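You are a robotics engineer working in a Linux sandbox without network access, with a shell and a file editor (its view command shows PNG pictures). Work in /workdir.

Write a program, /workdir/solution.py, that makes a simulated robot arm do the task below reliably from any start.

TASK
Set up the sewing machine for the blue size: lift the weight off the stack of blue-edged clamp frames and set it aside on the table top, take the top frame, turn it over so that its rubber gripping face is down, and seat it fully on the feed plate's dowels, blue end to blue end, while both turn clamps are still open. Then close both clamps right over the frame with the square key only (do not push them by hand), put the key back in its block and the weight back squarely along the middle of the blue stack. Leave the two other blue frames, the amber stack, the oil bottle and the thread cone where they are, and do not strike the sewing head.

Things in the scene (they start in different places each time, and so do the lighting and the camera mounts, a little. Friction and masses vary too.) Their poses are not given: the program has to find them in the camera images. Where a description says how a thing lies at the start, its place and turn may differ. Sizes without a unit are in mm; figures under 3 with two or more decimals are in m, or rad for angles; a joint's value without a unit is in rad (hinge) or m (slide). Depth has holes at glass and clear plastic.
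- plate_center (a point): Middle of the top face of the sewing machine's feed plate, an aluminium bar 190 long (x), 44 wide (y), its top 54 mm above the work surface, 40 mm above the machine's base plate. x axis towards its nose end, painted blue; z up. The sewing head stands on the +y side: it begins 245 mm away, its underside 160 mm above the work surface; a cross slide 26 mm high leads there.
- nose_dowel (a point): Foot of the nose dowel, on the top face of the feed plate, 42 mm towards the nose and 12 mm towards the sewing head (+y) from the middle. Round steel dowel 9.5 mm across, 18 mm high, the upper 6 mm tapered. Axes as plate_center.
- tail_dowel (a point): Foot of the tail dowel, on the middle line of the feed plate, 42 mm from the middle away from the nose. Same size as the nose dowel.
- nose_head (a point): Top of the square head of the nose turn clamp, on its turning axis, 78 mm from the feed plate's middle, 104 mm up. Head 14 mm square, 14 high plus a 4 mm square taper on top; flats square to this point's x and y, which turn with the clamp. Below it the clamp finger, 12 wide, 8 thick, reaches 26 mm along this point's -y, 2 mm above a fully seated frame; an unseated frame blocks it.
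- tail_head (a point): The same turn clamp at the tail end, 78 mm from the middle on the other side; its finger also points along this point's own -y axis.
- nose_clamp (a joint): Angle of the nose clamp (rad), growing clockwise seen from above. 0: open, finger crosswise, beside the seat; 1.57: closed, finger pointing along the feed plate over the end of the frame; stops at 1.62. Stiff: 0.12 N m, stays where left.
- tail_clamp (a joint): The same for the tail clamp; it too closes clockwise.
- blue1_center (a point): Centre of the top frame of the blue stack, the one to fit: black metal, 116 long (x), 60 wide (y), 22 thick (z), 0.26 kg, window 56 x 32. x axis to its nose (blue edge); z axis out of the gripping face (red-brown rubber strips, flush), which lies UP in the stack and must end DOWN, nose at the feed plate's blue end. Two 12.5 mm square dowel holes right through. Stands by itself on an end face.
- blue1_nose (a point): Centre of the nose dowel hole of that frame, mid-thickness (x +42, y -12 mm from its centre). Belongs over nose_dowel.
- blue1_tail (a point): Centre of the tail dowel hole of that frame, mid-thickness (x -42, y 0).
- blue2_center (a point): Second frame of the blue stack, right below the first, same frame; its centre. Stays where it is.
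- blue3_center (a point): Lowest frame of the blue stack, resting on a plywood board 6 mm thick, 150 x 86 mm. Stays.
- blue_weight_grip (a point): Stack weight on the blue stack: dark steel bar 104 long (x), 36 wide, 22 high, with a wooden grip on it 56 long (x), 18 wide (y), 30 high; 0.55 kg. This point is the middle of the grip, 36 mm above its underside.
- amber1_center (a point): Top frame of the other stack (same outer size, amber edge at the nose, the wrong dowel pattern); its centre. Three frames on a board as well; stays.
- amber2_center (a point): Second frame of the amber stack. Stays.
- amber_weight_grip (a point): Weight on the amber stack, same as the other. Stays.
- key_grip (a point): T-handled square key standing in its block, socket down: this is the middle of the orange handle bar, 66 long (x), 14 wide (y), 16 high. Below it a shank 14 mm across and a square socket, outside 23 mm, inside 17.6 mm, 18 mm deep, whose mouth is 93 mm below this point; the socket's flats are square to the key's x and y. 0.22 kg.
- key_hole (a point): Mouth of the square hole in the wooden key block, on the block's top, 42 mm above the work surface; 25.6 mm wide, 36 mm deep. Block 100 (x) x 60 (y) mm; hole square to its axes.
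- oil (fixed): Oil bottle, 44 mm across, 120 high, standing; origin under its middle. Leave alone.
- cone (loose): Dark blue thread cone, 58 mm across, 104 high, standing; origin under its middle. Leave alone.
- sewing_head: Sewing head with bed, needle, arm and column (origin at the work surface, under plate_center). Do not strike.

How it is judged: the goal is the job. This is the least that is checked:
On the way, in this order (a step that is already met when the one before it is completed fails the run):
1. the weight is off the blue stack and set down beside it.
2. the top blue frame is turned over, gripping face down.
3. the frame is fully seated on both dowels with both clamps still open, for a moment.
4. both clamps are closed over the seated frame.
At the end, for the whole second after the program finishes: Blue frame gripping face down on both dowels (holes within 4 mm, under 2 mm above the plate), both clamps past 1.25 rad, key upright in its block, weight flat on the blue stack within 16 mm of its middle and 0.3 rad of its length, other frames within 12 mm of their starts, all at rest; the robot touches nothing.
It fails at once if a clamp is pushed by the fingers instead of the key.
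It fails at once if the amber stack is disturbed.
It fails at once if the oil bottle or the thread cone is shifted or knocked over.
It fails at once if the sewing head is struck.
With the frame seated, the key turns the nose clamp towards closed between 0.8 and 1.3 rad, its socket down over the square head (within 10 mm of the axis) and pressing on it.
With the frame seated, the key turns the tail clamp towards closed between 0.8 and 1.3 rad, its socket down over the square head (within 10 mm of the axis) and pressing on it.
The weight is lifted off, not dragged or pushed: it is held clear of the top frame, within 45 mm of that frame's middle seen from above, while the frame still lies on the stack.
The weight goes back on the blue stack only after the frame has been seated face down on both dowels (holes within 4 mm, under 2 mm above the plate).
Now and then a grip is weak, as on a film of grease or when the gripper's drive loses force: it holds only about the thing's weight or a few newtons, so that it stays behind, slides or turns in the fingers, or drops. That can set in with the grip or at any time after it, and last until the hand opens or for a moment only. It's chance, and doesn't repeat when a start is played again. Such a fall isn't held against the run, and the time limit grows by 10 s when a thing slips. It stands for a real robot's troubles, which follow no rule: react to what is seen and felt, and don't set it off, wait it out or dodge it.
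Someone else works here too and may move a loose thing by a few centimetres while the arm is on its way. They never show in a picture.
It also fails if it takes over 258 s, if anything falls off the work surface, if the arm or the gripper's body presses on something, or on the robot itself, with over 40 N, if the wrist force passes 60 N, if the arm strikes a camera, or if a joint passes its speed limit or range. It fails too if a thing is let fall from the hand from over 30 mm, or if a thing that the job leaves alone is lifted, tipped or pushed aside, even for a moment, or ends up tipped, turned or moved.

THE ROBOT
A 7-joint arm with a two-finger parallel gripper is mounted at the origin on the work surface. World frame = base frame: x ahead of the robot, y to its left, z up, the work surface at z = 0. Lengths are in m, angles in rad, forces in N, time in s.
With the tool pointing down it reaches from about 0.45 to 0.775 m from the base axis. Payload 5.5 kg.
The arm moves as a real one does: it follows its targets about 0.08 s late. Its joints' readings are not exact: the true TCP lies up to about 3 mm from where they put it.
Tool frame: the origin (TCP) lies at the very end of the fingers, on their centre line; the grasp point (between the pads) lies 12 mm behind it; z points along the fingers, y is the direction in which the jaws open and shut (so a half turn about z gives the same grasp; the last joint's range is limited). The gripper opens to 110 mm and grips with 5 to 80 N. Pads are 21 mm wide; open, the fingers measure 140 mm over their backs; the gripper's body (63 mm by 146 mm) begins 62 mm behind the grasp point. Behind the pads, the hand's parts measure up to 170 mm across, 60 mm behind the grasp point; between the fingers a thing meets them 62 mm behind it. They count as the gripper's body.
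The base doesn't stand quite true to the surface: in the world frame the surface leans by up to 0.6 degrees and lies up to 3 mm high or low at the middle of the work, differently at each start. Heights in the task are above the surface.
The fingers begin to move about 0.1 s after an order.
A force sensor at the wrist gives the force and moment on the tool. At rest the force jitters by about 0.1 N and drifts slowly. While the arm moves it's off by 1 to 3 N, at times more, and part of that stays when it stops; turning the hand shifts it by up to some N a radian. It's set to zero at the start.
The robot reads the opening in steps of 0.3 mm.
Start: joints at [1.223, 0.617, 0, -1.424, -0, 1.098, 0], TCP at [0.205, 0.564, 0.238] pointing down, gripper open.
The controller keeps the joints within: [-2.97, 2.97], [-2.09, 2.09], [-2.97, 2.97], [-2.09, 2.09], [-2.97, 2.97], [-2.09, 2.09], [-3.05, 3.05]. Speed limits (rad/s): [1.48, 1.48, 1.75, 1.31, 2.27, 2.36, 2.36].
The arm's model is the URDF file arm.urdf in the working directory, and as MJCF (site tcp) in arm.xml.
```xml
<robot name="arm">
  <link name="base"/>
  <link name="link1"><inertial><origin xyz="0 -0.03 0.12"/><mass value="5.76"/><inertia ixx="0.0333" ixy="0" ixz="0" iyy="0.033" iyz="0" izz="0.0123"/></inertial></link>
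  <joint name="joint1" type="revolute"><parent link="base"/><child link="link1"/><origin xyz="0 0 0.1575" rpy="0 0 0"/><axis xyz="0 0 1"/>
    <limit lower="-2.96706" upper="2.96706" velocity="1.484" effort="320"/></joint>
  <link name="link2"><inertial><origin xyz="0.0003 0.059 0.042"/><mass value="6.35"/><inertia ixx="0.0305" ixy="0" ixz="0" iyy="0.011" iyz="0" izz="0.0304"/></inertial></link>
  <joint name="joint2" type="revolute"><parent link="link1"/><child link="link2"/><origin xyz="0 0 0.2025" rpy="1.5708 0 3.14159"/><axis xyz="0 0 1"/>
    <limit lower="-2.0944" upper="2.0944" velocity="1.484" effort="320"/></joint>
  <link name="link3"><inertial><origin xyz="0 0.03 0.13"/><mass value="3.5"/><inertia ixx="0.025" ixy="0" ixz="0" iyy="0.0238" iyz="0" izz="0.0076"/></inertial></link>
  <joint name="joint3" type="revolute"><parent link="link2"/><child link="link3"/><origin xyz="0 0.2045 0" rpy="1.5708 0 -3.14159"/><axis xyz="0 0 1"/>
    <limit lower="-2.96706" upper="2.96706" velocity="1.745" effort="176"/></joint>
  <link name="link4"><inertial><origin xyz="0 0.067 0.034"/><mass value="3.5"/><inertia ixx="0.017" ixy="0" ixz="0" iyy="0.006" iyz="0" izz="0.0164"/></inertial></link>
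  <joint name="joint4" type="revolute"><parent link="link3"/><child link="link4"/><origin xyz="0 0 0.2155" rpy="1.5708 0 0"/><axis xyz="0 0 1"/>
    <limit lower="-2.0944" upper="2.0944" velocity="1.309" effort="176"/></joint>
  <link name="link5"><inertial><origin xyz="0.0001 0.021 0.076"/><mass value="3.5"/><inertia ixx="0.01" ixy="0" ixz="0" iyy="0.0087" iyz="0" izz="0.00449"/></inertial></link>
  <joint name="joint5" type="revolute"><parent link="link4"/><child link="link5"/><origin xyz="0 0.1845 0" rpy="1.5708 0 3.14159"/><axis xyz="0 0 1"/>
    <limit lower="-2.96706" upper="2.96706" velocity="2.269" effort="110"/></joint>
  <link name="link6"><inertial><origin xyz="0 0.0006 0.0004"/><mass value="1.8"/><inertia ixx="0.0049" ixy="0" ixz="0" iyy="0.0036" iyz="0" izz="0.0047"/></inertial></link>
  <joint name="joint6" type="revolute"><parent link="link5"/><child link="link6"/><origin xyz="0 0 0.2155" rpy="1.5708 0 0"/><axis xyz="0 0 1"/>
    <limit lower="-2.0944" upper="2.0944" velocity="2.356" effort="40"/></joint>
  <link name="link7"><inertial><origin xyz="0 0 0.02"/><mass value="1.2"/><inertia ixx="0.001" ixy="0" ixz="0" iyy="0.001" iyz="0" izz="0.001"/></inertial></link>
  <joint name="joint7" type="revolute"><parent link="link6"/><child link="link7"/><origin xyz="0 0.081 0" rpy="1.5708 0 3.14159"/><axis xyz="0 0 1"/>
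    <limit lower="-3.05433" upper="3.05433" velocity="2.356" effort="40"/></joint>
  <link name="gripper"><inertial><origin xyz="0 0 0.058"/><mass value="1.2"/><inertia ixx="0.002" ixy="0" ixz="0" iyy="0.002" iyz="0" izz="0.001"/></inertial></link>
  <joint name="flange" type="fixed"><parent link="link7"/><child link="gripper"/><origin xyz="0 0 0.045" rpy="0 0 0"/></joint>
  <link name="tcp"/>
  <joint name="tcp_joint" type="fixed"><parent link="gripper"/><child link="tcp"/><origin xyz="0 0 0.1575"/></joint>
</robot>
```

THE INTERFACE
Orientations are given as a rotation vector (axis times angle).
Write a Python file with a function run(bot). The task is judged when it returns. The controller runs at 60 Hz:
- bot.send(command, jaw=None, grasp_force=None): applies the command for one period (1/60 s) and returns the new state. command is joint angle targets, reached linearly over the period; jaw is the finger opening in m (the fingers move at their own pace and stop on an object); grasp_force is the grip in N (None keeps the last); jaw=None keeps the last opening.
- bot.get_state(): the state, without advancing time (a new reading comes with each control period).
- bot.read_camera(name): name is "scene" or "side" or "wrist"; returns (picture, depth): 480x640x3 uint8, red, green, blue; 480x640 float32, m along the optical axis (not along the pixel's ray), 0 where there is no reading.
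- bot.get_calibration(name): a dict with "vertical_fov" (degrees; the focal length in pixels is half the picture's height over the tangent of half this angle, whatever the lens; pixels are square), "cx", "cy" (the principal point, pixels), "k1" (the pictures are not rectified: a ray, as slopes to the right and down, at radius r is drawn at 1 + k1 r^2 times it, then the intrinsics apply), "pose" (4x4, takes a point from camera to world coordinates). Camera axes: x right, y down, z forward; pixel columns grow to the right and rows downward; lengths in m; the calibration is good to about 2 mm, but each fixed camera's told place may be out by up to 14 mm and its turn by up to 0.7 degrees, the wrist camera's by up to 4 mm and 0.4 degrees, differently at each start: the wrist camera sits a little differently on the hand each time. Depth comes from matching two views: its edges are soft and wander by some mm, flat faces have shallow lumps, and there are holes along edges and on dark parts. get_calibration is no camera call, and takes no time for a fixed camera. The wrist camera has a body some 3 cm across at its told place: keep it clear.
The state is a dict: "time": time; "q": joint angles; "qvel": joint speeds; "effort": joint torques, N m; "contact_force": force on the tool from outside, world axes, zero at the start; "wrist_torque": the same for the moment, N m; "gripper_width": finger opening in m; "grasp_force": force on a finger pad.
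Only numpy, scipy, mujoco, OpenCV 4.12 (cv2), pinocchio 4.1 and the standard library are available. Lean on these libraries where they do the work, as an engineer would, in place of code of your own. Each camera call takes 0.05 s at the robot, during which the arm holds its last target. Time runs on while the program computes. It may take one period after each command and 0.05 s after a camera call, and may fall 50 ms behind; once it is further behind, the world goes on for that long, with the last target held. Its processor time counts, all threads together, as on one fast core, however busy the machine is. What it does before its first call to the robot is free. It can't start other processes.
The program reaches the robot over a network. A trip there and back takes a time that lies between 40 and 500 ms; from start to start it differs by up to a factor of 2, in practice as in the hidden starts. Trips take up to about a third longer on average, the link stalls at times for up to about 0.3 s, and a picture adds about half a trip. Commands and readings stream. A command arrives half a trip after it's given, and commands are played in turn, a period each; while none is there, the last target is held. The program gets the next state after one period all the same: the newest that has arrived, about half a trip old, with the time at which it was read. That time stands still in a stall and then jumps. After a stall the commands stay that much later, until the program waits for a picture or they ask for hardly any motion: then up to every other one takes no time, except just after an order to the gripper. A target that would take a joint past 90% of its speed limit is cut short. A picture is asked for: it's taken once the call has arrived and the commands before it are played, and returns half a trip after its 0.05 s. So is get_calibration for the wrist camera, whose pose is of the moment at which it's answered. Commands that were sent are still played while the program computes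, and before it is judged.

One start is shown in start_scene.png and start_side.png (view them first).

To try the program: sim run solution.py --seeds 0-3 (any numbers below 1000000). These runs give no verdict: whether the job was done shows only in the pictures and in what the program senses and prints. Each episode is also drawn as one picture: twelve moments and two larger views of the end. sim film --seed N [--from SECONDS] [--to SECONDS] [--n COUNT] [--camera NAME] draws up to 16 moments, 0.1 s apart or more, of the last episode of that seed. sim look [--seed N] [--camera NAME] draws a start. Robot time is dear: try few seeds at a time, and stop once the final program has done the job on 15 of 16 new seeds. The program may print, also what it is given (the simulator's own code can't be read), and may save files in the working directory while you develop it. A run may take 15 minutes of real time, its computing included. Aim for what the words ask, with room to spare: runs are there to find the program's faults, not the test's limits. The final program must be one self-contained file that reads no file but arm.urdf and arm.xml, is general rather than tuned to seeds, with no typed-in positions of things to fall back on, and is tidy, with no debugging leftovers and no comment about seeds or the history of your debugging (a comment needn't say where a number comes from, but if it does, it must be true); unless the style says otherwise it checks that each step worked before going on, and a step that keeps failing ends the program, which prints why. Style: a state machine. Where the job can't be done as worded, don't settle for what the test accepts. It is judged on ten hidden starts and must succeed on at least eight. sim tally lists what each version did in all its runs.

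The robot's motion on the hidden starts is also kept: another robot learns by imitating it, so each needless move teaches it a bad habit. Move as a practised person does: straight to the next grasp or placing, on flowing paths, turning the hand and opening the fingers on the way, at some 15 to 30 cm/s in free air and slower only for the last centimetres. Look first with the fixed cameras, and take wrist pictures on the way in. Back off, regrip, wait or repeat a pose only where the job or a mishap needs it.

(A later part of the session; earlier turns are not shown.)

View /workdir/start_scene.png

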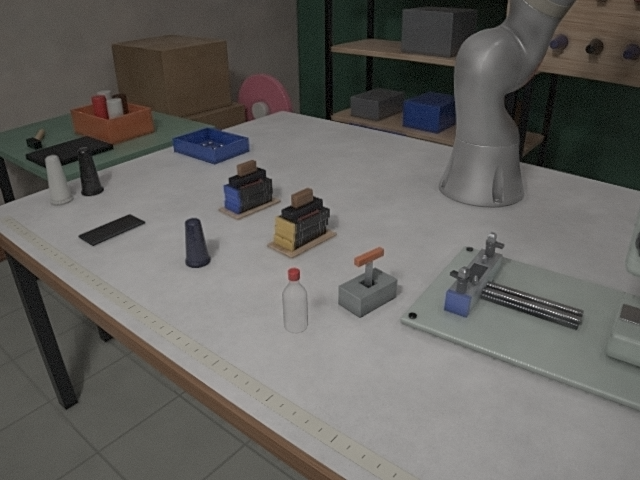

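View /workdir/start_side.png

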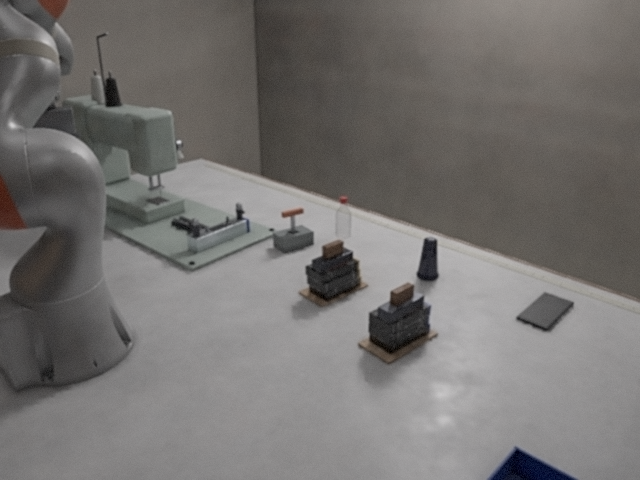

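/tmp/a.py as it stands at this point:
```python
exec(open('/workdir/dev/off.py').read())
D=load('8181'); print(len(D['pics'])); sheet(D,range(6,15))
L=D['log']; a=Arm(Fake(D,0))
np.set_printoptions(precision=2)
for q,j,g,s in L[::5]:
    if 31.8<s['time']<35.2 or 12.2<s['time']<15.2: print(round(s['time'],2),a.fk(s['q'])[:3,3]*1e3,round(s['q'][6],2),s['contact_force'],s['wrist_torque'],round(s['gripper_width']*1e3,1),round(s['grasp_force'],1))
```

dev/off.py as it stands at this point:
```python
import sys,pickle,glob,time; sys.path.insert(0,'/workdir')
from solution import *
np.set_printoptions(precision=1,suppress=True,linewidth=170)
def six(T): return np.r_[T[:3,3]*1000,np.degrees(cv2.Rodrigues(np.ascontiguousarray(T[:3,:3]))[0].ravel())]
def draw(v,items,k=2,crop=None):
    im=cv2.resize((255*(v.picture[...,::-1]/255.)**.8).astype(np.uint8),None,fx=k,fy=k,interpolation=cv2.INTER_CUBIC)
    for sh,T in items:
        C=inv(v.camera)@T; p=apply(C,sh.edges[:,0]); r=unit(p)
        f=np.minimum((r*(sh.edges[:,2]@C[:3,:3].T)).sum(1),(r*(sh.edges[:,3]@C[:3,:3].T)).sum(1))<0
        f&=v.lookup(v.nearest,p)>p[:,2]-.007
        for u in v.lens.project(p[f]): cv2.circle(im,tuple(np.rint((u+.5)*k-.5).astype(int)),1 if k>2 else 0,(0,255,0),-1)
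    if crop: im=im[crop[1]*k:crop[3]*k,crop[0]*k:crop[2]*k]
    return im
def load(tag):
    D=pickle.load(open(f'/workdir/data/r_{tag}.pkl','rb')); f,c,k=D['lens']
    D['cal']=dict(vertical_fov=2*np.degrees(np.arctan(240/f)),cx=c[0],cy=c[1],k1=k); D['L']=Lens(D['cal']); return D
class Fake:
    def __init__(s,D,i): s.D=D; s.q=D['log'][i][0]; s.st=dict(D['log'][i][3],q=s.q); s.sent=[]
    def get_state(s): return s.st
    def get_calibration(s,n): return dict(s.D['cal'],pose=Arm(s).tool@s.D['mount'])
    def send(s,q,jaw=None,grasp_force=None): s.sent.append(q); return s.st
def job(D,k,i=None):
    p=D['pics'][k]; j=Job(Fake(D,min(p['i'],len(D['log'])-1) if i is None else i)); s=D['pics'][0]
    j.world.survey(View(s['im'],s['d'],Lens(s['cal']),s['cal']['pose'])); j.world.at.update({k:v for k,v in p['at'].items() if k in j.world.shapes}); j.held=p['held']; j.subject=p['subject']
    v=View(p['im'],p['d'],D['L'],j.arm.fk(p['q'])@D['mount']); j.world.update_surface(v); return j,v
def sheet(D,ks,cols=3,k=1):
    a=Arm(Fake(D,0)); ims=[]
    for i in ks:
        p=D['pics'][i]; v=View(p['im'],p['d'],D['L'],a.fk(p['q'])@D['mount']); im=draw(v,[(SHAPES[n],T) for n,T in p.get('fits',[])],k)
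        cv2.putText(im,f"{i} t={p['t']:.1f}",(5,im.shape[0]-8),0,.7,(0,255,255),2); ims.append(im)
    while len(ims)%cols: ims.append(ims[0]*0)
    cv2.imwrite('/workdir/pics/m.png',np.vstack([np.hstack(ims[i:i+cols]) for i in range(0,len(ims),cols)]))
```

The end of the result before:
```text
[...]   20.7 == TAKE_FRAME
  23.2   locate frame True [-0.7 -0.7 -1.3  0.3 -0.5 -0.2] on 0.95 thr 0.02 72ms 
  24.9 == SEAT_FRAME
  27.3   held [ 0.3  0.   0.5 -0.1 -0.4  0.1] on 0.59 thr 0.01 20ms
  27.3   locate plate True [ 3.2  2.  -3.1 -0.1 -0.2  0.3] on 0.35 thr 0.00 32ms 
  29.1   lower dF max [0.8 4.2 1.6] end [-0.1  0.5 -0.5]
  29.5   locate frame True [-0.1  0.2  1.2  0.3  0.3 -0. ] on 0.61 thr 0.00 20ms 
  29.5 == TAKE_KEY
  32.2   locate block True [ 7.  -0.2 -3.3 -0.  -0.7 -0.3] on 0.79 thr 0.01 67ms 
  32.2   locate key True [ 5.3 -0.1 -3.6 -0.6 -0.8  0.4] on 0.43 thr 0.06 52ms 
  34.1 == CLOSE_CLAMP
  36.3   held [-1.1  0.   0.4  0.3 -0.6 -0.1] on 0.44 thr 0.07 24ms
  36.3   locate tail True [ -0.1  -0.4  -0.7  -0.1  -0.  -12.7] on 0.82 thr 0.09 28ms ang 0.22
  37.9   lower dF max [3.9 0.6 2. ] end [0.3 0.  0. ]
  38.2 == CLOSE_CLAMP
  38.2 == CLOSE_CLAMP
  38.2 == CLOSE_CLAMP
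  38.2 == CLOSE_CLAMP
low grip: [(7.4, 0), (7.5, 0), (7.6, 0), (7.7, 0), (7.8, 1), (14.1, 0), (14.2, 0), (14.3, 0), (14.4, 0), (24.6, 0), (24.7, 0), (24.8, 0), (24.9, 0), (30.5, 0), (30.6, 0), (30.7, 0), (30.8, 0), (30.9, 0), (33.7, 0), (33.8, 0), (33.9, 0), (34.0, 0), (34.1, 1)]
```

```bash
cd /workdir; cat > dev/tr.py <<'E'
exec(open('/workdir/dev/off.py').read())
D=load(sys.argv[1]); a=Arm(Fake(D,0)); np.set_printoptions(precision=2)
for q,j,g,s in D['log'][::int(sys.argv[4])]:
    if float(sys.argv[2])<s['time']<float(sys.argv[3]): print(round(s['time'],2),'cz %.1f'%(a.fk(q)[2,3]*1e3),a.fk(s['q'])[:3,3]*1e3,round(s['q'][6],2),s['contact_force'],s['wrist_torque'],round(s['gripper_width']*1e3,1),round(s['grasp_force'],1))
E
python3 dev/tr.py 9568 17.2 19.2 3; python3 dev/tr.py 9568 37.7 39 2;  python3 dev/tr.py 2767 6.9 8.2 3; python3 dev/tr.py 7366 6.6 7.7 3
cat > /tmp/a.py <<'E'
exec(open('/workdir/dev/off.py').read())
D=load('6024'); j,v=job(D,-1,-1); j.held=None
for g,q in j.grasps('frame'): print(g.rank,q/DEG,j.arm.ik(j.world.at['frame']@g.tool@pose(-HOVER*Z),q))
print(six(j.world.at['frame']))
D=load('2767'); j,v=job(D,2); 
cv2.imwrite('pics/m.png',np.hstack([draw(job(D,k)[1],[(SHAPES[n],T) for n,T in D['pics'][k]['fits'] if n=='weight'],4,(200,120,400,390)) for k in (2,4)]))
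E
python3 /tmp/a.py
```

View /workdir/pics/m.png

```text
17.3 cz 86.2 [434.24 -73.53  86.11] 0.23 [-1.31 -1.16 -3.86] [-1.55  0.91 -0.01] 59.7 50.0
17.39 cz 85.8 [434.25 -73.53  86.11] 0.23 [-1.37 -1.11 -3.88] [-1.55  0.91 -0.01] 59.7 50.0
17.41 cz 84.3 [434.25 -73.53  86.11] 0.23 [-1.34 -1.13 -3.79] [-1.54  0.91 -0.  ] 59.7 50.0
17.48 cz 81.0 [434.25 -73.54  86.1 ] 0.23 [-1.37 -1.17 -3.8 ] [-1.54  0.92 -0.01] 59.7 50.0
17.52 cz 75.8 [434.25 -73.55  86.09] 0.23 [-1.34 -1.07 -3.75] [-1.54  0.91 -0.  ] 59.7 50.0
17.57 cz 69.8 [434.26 -73.54  85.79] 0.23 [-1.52 -1.01 -3.03] [-1.5   0.89 -0.  ] 59.7 50.0
17.63 cz 64.2 [434.3  -73.57  84.49] 0.23 [-1.43 -1.24 -2.65] [-1.48  0.88  0.01] 59.7 50.0
17.68 cz 59.8 [434.35 -73.58  82.11] 0.22 [-1.02 -1.15 -1.54] [-1.43  0.85 -0.01] 59.7 50.0
17.73 cz 56.9 [434.39 -73.58  78.77] 0.22 [-0.73 -1.26 -1.75] [-1.46  0.86 -0.01] 59.7 50.0
17.79 cz 54.7 [434.42 -73.6   71.66] 0.21 [-1.07 -0.79 -3.51] [-1.54  0.9  -0.01] 60.0 16.0
17.83 cz 52.7 [434.37 -73.55  67.01] 0.2 [-1.74 -0.49 -4.73] [-1.6   0.94  0.  ] 60.0 16.0
17.88 cz 50.8 [434.29 -73.49  62.18] 0.19 [-1.82 -1.12 -5.49] [-1.62  0.96 -0.  ] 60.0 16.0
17.93 cz 49.2 [434.26 -73.43  58.52] 0.19 [-1.45 -0.94 -5.03] [-1.61  0.95  0.  ] 60.0 16.0
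17.98 cz 48.0 [434.28 -73.41  56.28] 0.18 [-1.24 -0.92 -3.18] [-1.37  0.81 -0.01] 60.0 16.0
18.03 cz 47.4 [434.28 -73.42  53.58] 0.18 [-0.48 -1.57 -3.6 ] [-1.52  0.85 -0.07] 60.0 16.0
18.09 cz 49.2 [434.63 -73.01  52.45] 0.17 [-5.36 -5.67 28.77] [ 2.77 -1.43  0.17] 60.0 16.0
18.12 cz 49.3 [434.71 -72.92  51.93] 0.17 [-5.6  -6.06 28.76] [ 2.78 -1.4   0.18] 60.0 16.0
18.19 cz 49.5 [434.79 -72.93  50.11] 0.17 [-5.22 -6.45 27.81] [ 2.69 -1.32  0.21] 60.0 16.0
18.23 cz 50.4 [434.79 -72.93  49.43] 0.17 [-5.3  -5.97 27.84] [ 2.69 -1.32  0.2 ] 60.0 16.0
18.28 cz 52.5 [434.71 -72.94  49.23] 0.17 [-1.46 -1.99 11.09] [ 0.67 -0.35 -0.02] 60.0 16.0
18.34 cz 55.7 [434.55 -73.15  49.32] 0.17 [-0.84 -0.26  1.44] [-0.62  0.41  0.  ] 60.0 16.0
18.38 cz 59.4 [434.5 -73.3  49.4] 0.17 [-1.03 -0.99 -1.91] [-1.2   0.71 -0.02] 60.0 16.0
18.43 cz 62.7 [434.36 -73.37  49.71] 0.17 [-1.51 -1.2  -4.62] [-1.6   0.95 -0.01] 60.0 16.0
18.49 cz 64.8 [434.33 -73.43  51.2 ] 0.17 [-1.24 -1.15 -4.81] [-1.62  0.96 -0.01] 60.0 16.0
18.53 cz 65.8 [434.31 -73.44  53.16] 0.18 [-1.02 -1.01 -4.9 ] [-1.61  0.96 -0.01] 60.0 16.0
18.58 cz 66.0 [434.3  -73.45  56.31] 0.18 [-1.33 -1.09 -4.46] [-1.56  0.92 -0.  ] 60.0 16.0
18.62 cz 66.0 [434.29 -73.43  59.16] 0.19 [-1.32 -0.94 -3.39] [-1.52  0.9  -0.  ] 60.0 16.0
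18.68 cz 66.0 [434.27 -73.43  62.57] 0.19 [-1.61 -0.91 -3.12] [-1.49  0.87 -0.  ] 60.0 16.0
18.72 cz 66.1 [434.28 -73.43  63.97] 0.19 [-1.55 -1.05 -3.05] [-1.48  0.87 -0.  ] 60.0 16.0
18.78 cz 66.6 [434.27 -73.42  65.44] 0.2 [-1.55 -1.04 -3.44] [-1.51  0.89  0.01] 59.7 50.0
18.84 cz 68.2 [434.29 -73.46  65.83] 0.2 [-1.43 -1.11 -3.75] [-1.54  0.91 -0.01] 59.7 50.0
18.88 cz 70.9 [434.25 -73.43  65.88] 0.2 [-1.41 -0.96 -3.98] [-1.54  0.91 -0.01] 59.7 50.0
18.94 cz 74.6 [434.21 -73.41  66.08] 0.2 [-1.31 -1.04 -4.39] [-1.58  0.93 -0.  ] 59.7 50.0
18.98 cz 78.7 [434.18 -73.36  66.61] 0.2 [-1.64 -0.93 -4.79] [-1.6   0.95  0.  ] 59.7 50.0
19.04 cz 82.3 [434.22 -73.39  68.4 ] 0.2 [-1.36 -1.01 -5.21] [-1.62  0.95 -0.01] 59.7 50.0
19.08 cz 84.9 [434.26 -73.41  70.41] 0.2 [-1.56 -1.09 -4.95] [-1.6   0.95  0.01] 59.7 50.0
19.13 cz 86.3 [434.31 -73.43  73.5 ] 0.21 [-1.36 -1.11 -5.1 ] [-1.59  0.93  0.  ] 59.7 50.0
19.17 cz 86.7 [434.35 -73.45  75.94] 0.21 [-1.21 -1.34 -4.35] [-1.56  0.93 -0.01] 59.7 50.0
37.71 cz 163.6 [381.64 211.8  178.64] -0.86 [-0.21  0.02 -2.07] [ 0.02  0.   -0.  ] 13.8 16.0
37.76 cz 162.8 [381.67 211.8  176.63] -0.86 [ 0.13  0.15 -2.1 ] [0.02 0.01 0.  ] 13.8 16.0
37.79 cz 162.3 [381.69 211.81 175.29] -0.86 [ 0.13  0.16 -1.81] [0.02 0.   0.  ] 13.8 16.0
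37.82 cz 161.9 [381.71 211.81 174.29] -0.86 [ 0.02  0.12 -2.06] [ 0.02  0.   -0.  ] 13.8 16.0
37.85 cz 161.7 [381.72 211.82 172.96] -0.86 [-0.14 -0.06 -2.02] [ 0.02 -0.   -0.  ] 13.8 16.0
37.88 cz 161.7 [381.74 211.82 171.62] -0.86 [-0.13  0.32 -2.16] [ 0.02 -0.   -0.01] 13.8 16.0
37.92 cz 161.6 [381.74 211.84 170.3 ] -0.86 [ 0.21  0.3  -2.47] [0.02 0.   0.  ] 13.8 16.0
37.94 cz 161.6 [381.76 211.83 169.31] -0.86 [ 0.02  0.23 -2.28] [ 0.02  0.   -0.01] 13.8 16.0
37.98 cz 161.6 [381.77 211.83 167.65] -0.86 [ 0.16  0.27 -2.07] [ 0.03  0.01 -0.01] 13.8 16.0
38.02 cz 161.6 [381.78 211.84 166.39] -0.86 [ 0.17 -0.07 -2.15] [ 0.02  0.01 -0.  ] 13.8 16.0
38.05 cz 161.6 [381.79 211.82 165.21] -0.86 [ 0.18  0.01 -2.26] [0.02 0.   0.  ] 13.8 16.0
38.08 cz 161.6 [381.8  211.85 164.43] -0.86 [ 0.14  0.12 -2.43] [ 0.02 -0.   -0.  ] 13.8 16.0
38.11 cz 161.6 [381.79 211.83 163.51] -0.86 [-0.09  0.17 -2.75] [ 0.02 -0.   -0.  ] 13.8 16.0
38.15 cz 161.6 [381.79 211.84 162.64] -0.86 [-0.26 -0.09 -0.62] [-0.01  0.03 -0.  ] 13.8 16.0
38.18 cz 161.6 [381.88 211.89 162.29] -0.86 [-1.95 -1.21 21.4 ] [-0.26  0.4  -0.01] 13.8 16.0
38.22 cz 161.6 [382.04 211.98 162.22] -0.86 [-2.83 -1.58 27.27] [-0.37  0.67 -0.01] 14.1 16.0
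38.22 cz 161.6 [382.04 211.98 162.22] -0.86 [-2.83 -1.58 27.27] [-0.37  0.67 -0.01] 14.1 16.0
6.94 cz 95.1 [ 499.71 -380.3    95.11] 2.92 [-0.55  1.97 -0.07] [ 0.04 -0.04 -0.02] 43.9 0.0
6.98 cz 95.1 [ 499.72 -380.33   95.08] 2.92 [-0.55  1.87  0.02] [ 0.03 -0.04 -0.03] 43.9 0.0
7.04 cz 95.1 [ 499.74 -380.33   95.08] 2.92 [-0.6   1.8   0.02] [ 0.03 -0.04 -0.02] 32.4 0.0
7.08 cz 95.1 [ 499.82 -380.23   95.09] 2.92 [-4.69 -3.55 17.48] [-1.07  0.94  0.38] 18.8 31.1
7.12 cz 95.1 [ 499.89 -380.39   95.3 ] 2.92 [-1.6   3.11  5.43] [ 0.32 -0.04 -0.08] 18.3 47.6
7.17 cz 95.2 [ 499.9  -380.41   95.31] 2.92 [-1.05  2.64  5.58] [ 0.24 -0.11 -0.06] 18.3 47.6
7.24 cz 95.7 [ 499.88 -380.38   95.29] 2.92 [-1.08  2.51  5.59] [ 0.25 -0.11 -0.06] 18.3 47.6
7.29 cz 97.0 [ 499.89 -380.35   95.29] 2.92 [-0.24  0.14 -1.48] [-0.15 -0.02 -0.05] 17.8 37.4
7.33 cz 99.2 [ 499.81 -380.34   95.24] 2.92 [ 0.17  1.74 -0.43] [ 0.09 -0.24 -0.03] 18.1 12.6
7.38 cz 102.5 [ 499.77 -380.32   95.38] 2.92 [-0.52  2.06 -0.86] [ 0.11 -0.1  -0.03] 18.1 10.0
7.44 cz 106.7 [ 499.72 -380.27   96.08] 2.92 [-0.45  2.02 -1.59] [ 0.17 -0.1  -0.04] 18.1 9.6
7.49 cz 111.7 [ 499.7  -380.24   97.47] 2.92 [-0.19  2.72 -1.92] [ 0.27 -0.14 -0.04] 18.1 9.6
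7.54 cz 117.1 [ 499.7  -380.2    99.85] 2.92 [-0.27  2.88 -2.04] [ 0.32 -0.16 -0.03] 18.1 9.6
7.58 cz 122.1 [ 499.73 -380.19  102.63] 2.92 [ 0.04  2.56 -1.46] [ 0.31 -0.15 -0.02] 18.1 9.6
7.62 cz 126.2 [ 499.73 -380.22  105.34] 2.91 [-0.06  2.38 -1.37] [ 0.3  -0.15 -0.02] 18.1 9.6
7.68 cz 128.6 [ 499.61 -380.43  111.73] 2.91 [-0.01  1.88 -0.96] [ 0.14 -0.1  -0.02] 18.1 9.6
7.73 cz 129.0 [ 499.05 -381.06  116.92] 2.91 [-0.11  2.03 -0.77] [-0.03 -0.06 -0.02] 17.8 9.6
7.79 cz 127.2 [ 497.22 -382.85  122.53] 2.9 [1.25 4.85 0.86] [ 0.34 -0.23 -0.01] 14.1 0.5
7.83 cz 123.6 [ 495.3  -384.7   125.13] 2.9 [0.59 3.05 1.72] [ 0.13 -0.14 -0.02] 10.0 0.0
7.88 cz 119.7 [ 490.1  -389.77  128.04] 2.88 [0.75 2.84 2.13] [ 0.12 -0.14 -0.02] 7.3 0.0
7.93 cz 116.6 [ 483.78 -395.76  128.37] 2.86 [0.3  2.95 1.88] [ 0.09 -0.11 -0.03] 6.5 0.0
7.98 cz 114.8 [ 476.17 -402.96  126.71] 2.84 [-0.54  2.45  2.21] [ 0.02 -0.06 -0.02] 6.0 0.0
8.03 cz 114.3 [ 469.49 -409.16  124.11] 2.82 [-1.77  0.78  0.99] [-0.06  0.03 -0.03] 6.0 0.0
8.08 cz 114.3 [ 461.4  -416.52  120.  ] 2.8 [-2.63  0.33 -0.1 ] [-0.11  0.08 -0.02] 6.0 0.0
8.13 cz 114.3 [ 456.47 -420.92  117.03] 2.79 [-2.62  0.05 -0.84] [-0.12  0.1  -0.02] 6.0 0.0
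8.19 cz 114.3 [ 453.35 -423.64  114.99] 2.78 [-2.08  0.11 -0.96] [-0.1   0.09 -0.02] 6.0 0.0
6.62 cz 96.8 [ 542.02 -182.56   96.77] 2.79 [ 1.06 -0.42  2.5 ] [ 1.65 -0.5   0.11] 18.8 6.6
6.67 cz 96.8 [ 542.08 -182.59   96.86] 2.79 [-1.26 -3.06  2.06] [-0.09  0.16  0.11] 17.8 49.7
6.72 cz 96.8 [ 542.08 -182.56   96.85] 2.79 [-1.4  -3.45  2.59] [-0.11  0.11  0.11] 17.8 49.7
6.76 cz 97.2 [ 542.08 -182.57   96.86] 2.79 [-1.35 -3.5   2.49] [-0.12  0.1   0.11] 17.8 49.7
6.81 cz 98.1 [ 542.07 -182.57   96.85] 2.79 [-1.33 -3.41  2.61] [-0.11  0.11  0.11] 17.8 49.7
6.87 cz 100.0 [ 542.06 -182.56   96.86] 2.79 [-1.15 -3.37  1.57] [-0.11  0.07  0.1 ] 17.8 49.7
6.92 cz 102.9 [ 542.02 -182.55   96.93] 2.79 [-0.54 -3.34 -3.67] [-0.18 -0.02  0.09] 17.8 49.7
6.97 cz 106.9 [ 541.9  -182.48   97.35] 2.79 [-1.16 -3.12 -5.53] [-0.18  0.07  0.09] 17.8 49.7
7.03 cz 111.7 [ 541.89 -182.48   98.47] 2.79 [-0.94 -3.36 -3.3 ] [-0.17  0.06  0.11] 17.8 31.2
7.07 cz 117.3 [ 541.9  -182.46   99.9 ] 2.79 [-1.3  -3.49 -3.65] [-0.17  0.05  0.1 ] 17.8 28.8
7.12 cz 123.5 [ 541.92 -182.45  102.57] 2.8 [-1.62 -3.81 -3.66] [-0.19  0.06  0.1 ] 17.8 28.4
7.16 cz 130.2 [ 541.94 -182.46  105.6 ] 2.8 [-1.73 -3.49 -3.39] [-0.2   0.06  0.1 ] 17.8 28.4
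7.22 cz 136.9 [ 542.02 -182.37  111.77] 2.8 [-1.35 -4.   -3.19] [-0.27  0.07  0.1 ] 17.8 28.4
7.27 cz 142.6 [ 542.12 -182.3   116.07] 2.8 [-1.03 -4.71 -2.77] [-0.34  0.08  0.1 ] 17.8 28.4
7.32 cz 146.5 [ 542.25 -181.81  121.62] 2.81 [-1.46 -3.74 -2.64] [-0.14  0.05  0.1 ] 17.1 28.3
7.36 cz 147.7 [ 542.57 -180.64  126.85] 2.81 [-1.58 -4.48 -0.09] [-0.29  0.09  0.1 ] 11.0 0.0
7.42 cz 146.5 [ 543.7  -176.54  135.55] 2.82 [-1.69 -5.95  1.05] [-0.34  0.1   0.11] 7.3 0.0
7.46 cz 144.3 [ 544.59 -173.09  139.49] 2.82 [-1.27 -6.25  1.36] [-0.35  0.09  0.1 ] 6.5 0.0
7.51 cz 142.5 [ 546.38 -166.03  144.18] 2.83 [-1.37 -5.34  2.18] [-0.35  0.1   0.11] 6.3 0.0
7.57 cz 141.7 [ 549.06 -155.31  146.85] 2.84 [-1.3  -4.02  2.4 ] [-0.25  0.06  0.11] 6.0 0.0
7.61 cz 141.7 [ 550.96 -147.28  146.74] 2.85 [-0.63 -2.92  1.43] [-0.15  0.04  0.1 ] 6.0 0.0
7.66 cz 141.7 [ 552.84 -139.04  145.28] 2.85 [-0.92 -0.99  0.27] [-0.08  0.03  0.11] 6.0 0.0
0 [-27.4  78.3 -11.7 -32.6   1.7  98.1 160.4] None
1 [-27.5  74.2 -10.6 -39.4   2.   90.6 160.4] [-0.5  1.3 -0.2 -0.4  0.   1.8  2.8]
2 [-27.8  71.   -9.2 -44.7   2.1  83.7 160.4] [-0.5  1.2 -0.2 -0.6  0.   1.6  2.8]
3 [-39.3  47.9   0.  -98.6  64.3  13.9 -86.6] [-0.7  0.7  0.  -1.8  0.9  0.3 -1.4]
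4 [-38.6  47.7   0.  -96.3  38.3  16.6 -60.4] [-0.7  0.7  0.  -1.8  0.6  0.4 -1. ]
5 [-38.   47.8   0.  -94.   22.4  21.4 -44.5] [-0.7  0.7  0.  -1.7  0.3  0.5 -0.7]
6 [-30.6  78.    0.  -32.6  -8.8  98.3 -16.3] None
7 [-30.9  73.9   0.  -39.4  -7.6  90.7 -16.1] [-0.5  1.3  0.  -0.4 -0.1  1.8 -0.3]
8 [-31.3  70.7   0.  -44.7  -6.3  83.8 -16.2] [-0.5  1.2  0.  -0.6 -0.1  1.6 -0.3]
9 [-39.3  47.9   0.  -98.6  64.3  13.9  93.4] [-0.7  0.7  0.  -1.8  0.9  0.3  1.8]
10 [-38.6  47.7   0.  -96.3  38.3  16.6 119.6] [-0.7  0.7  0.  -1.8  0.6  0.4  2.2]
11 [-38.   47.8   0.  -94.   22.4  21.4 135.5] [-0.7  0.7  0.  -1.7  0.3  0.5  2.4]
[ 542.9 -369.1   65.3   -0.2    0.2  -13.3]
```

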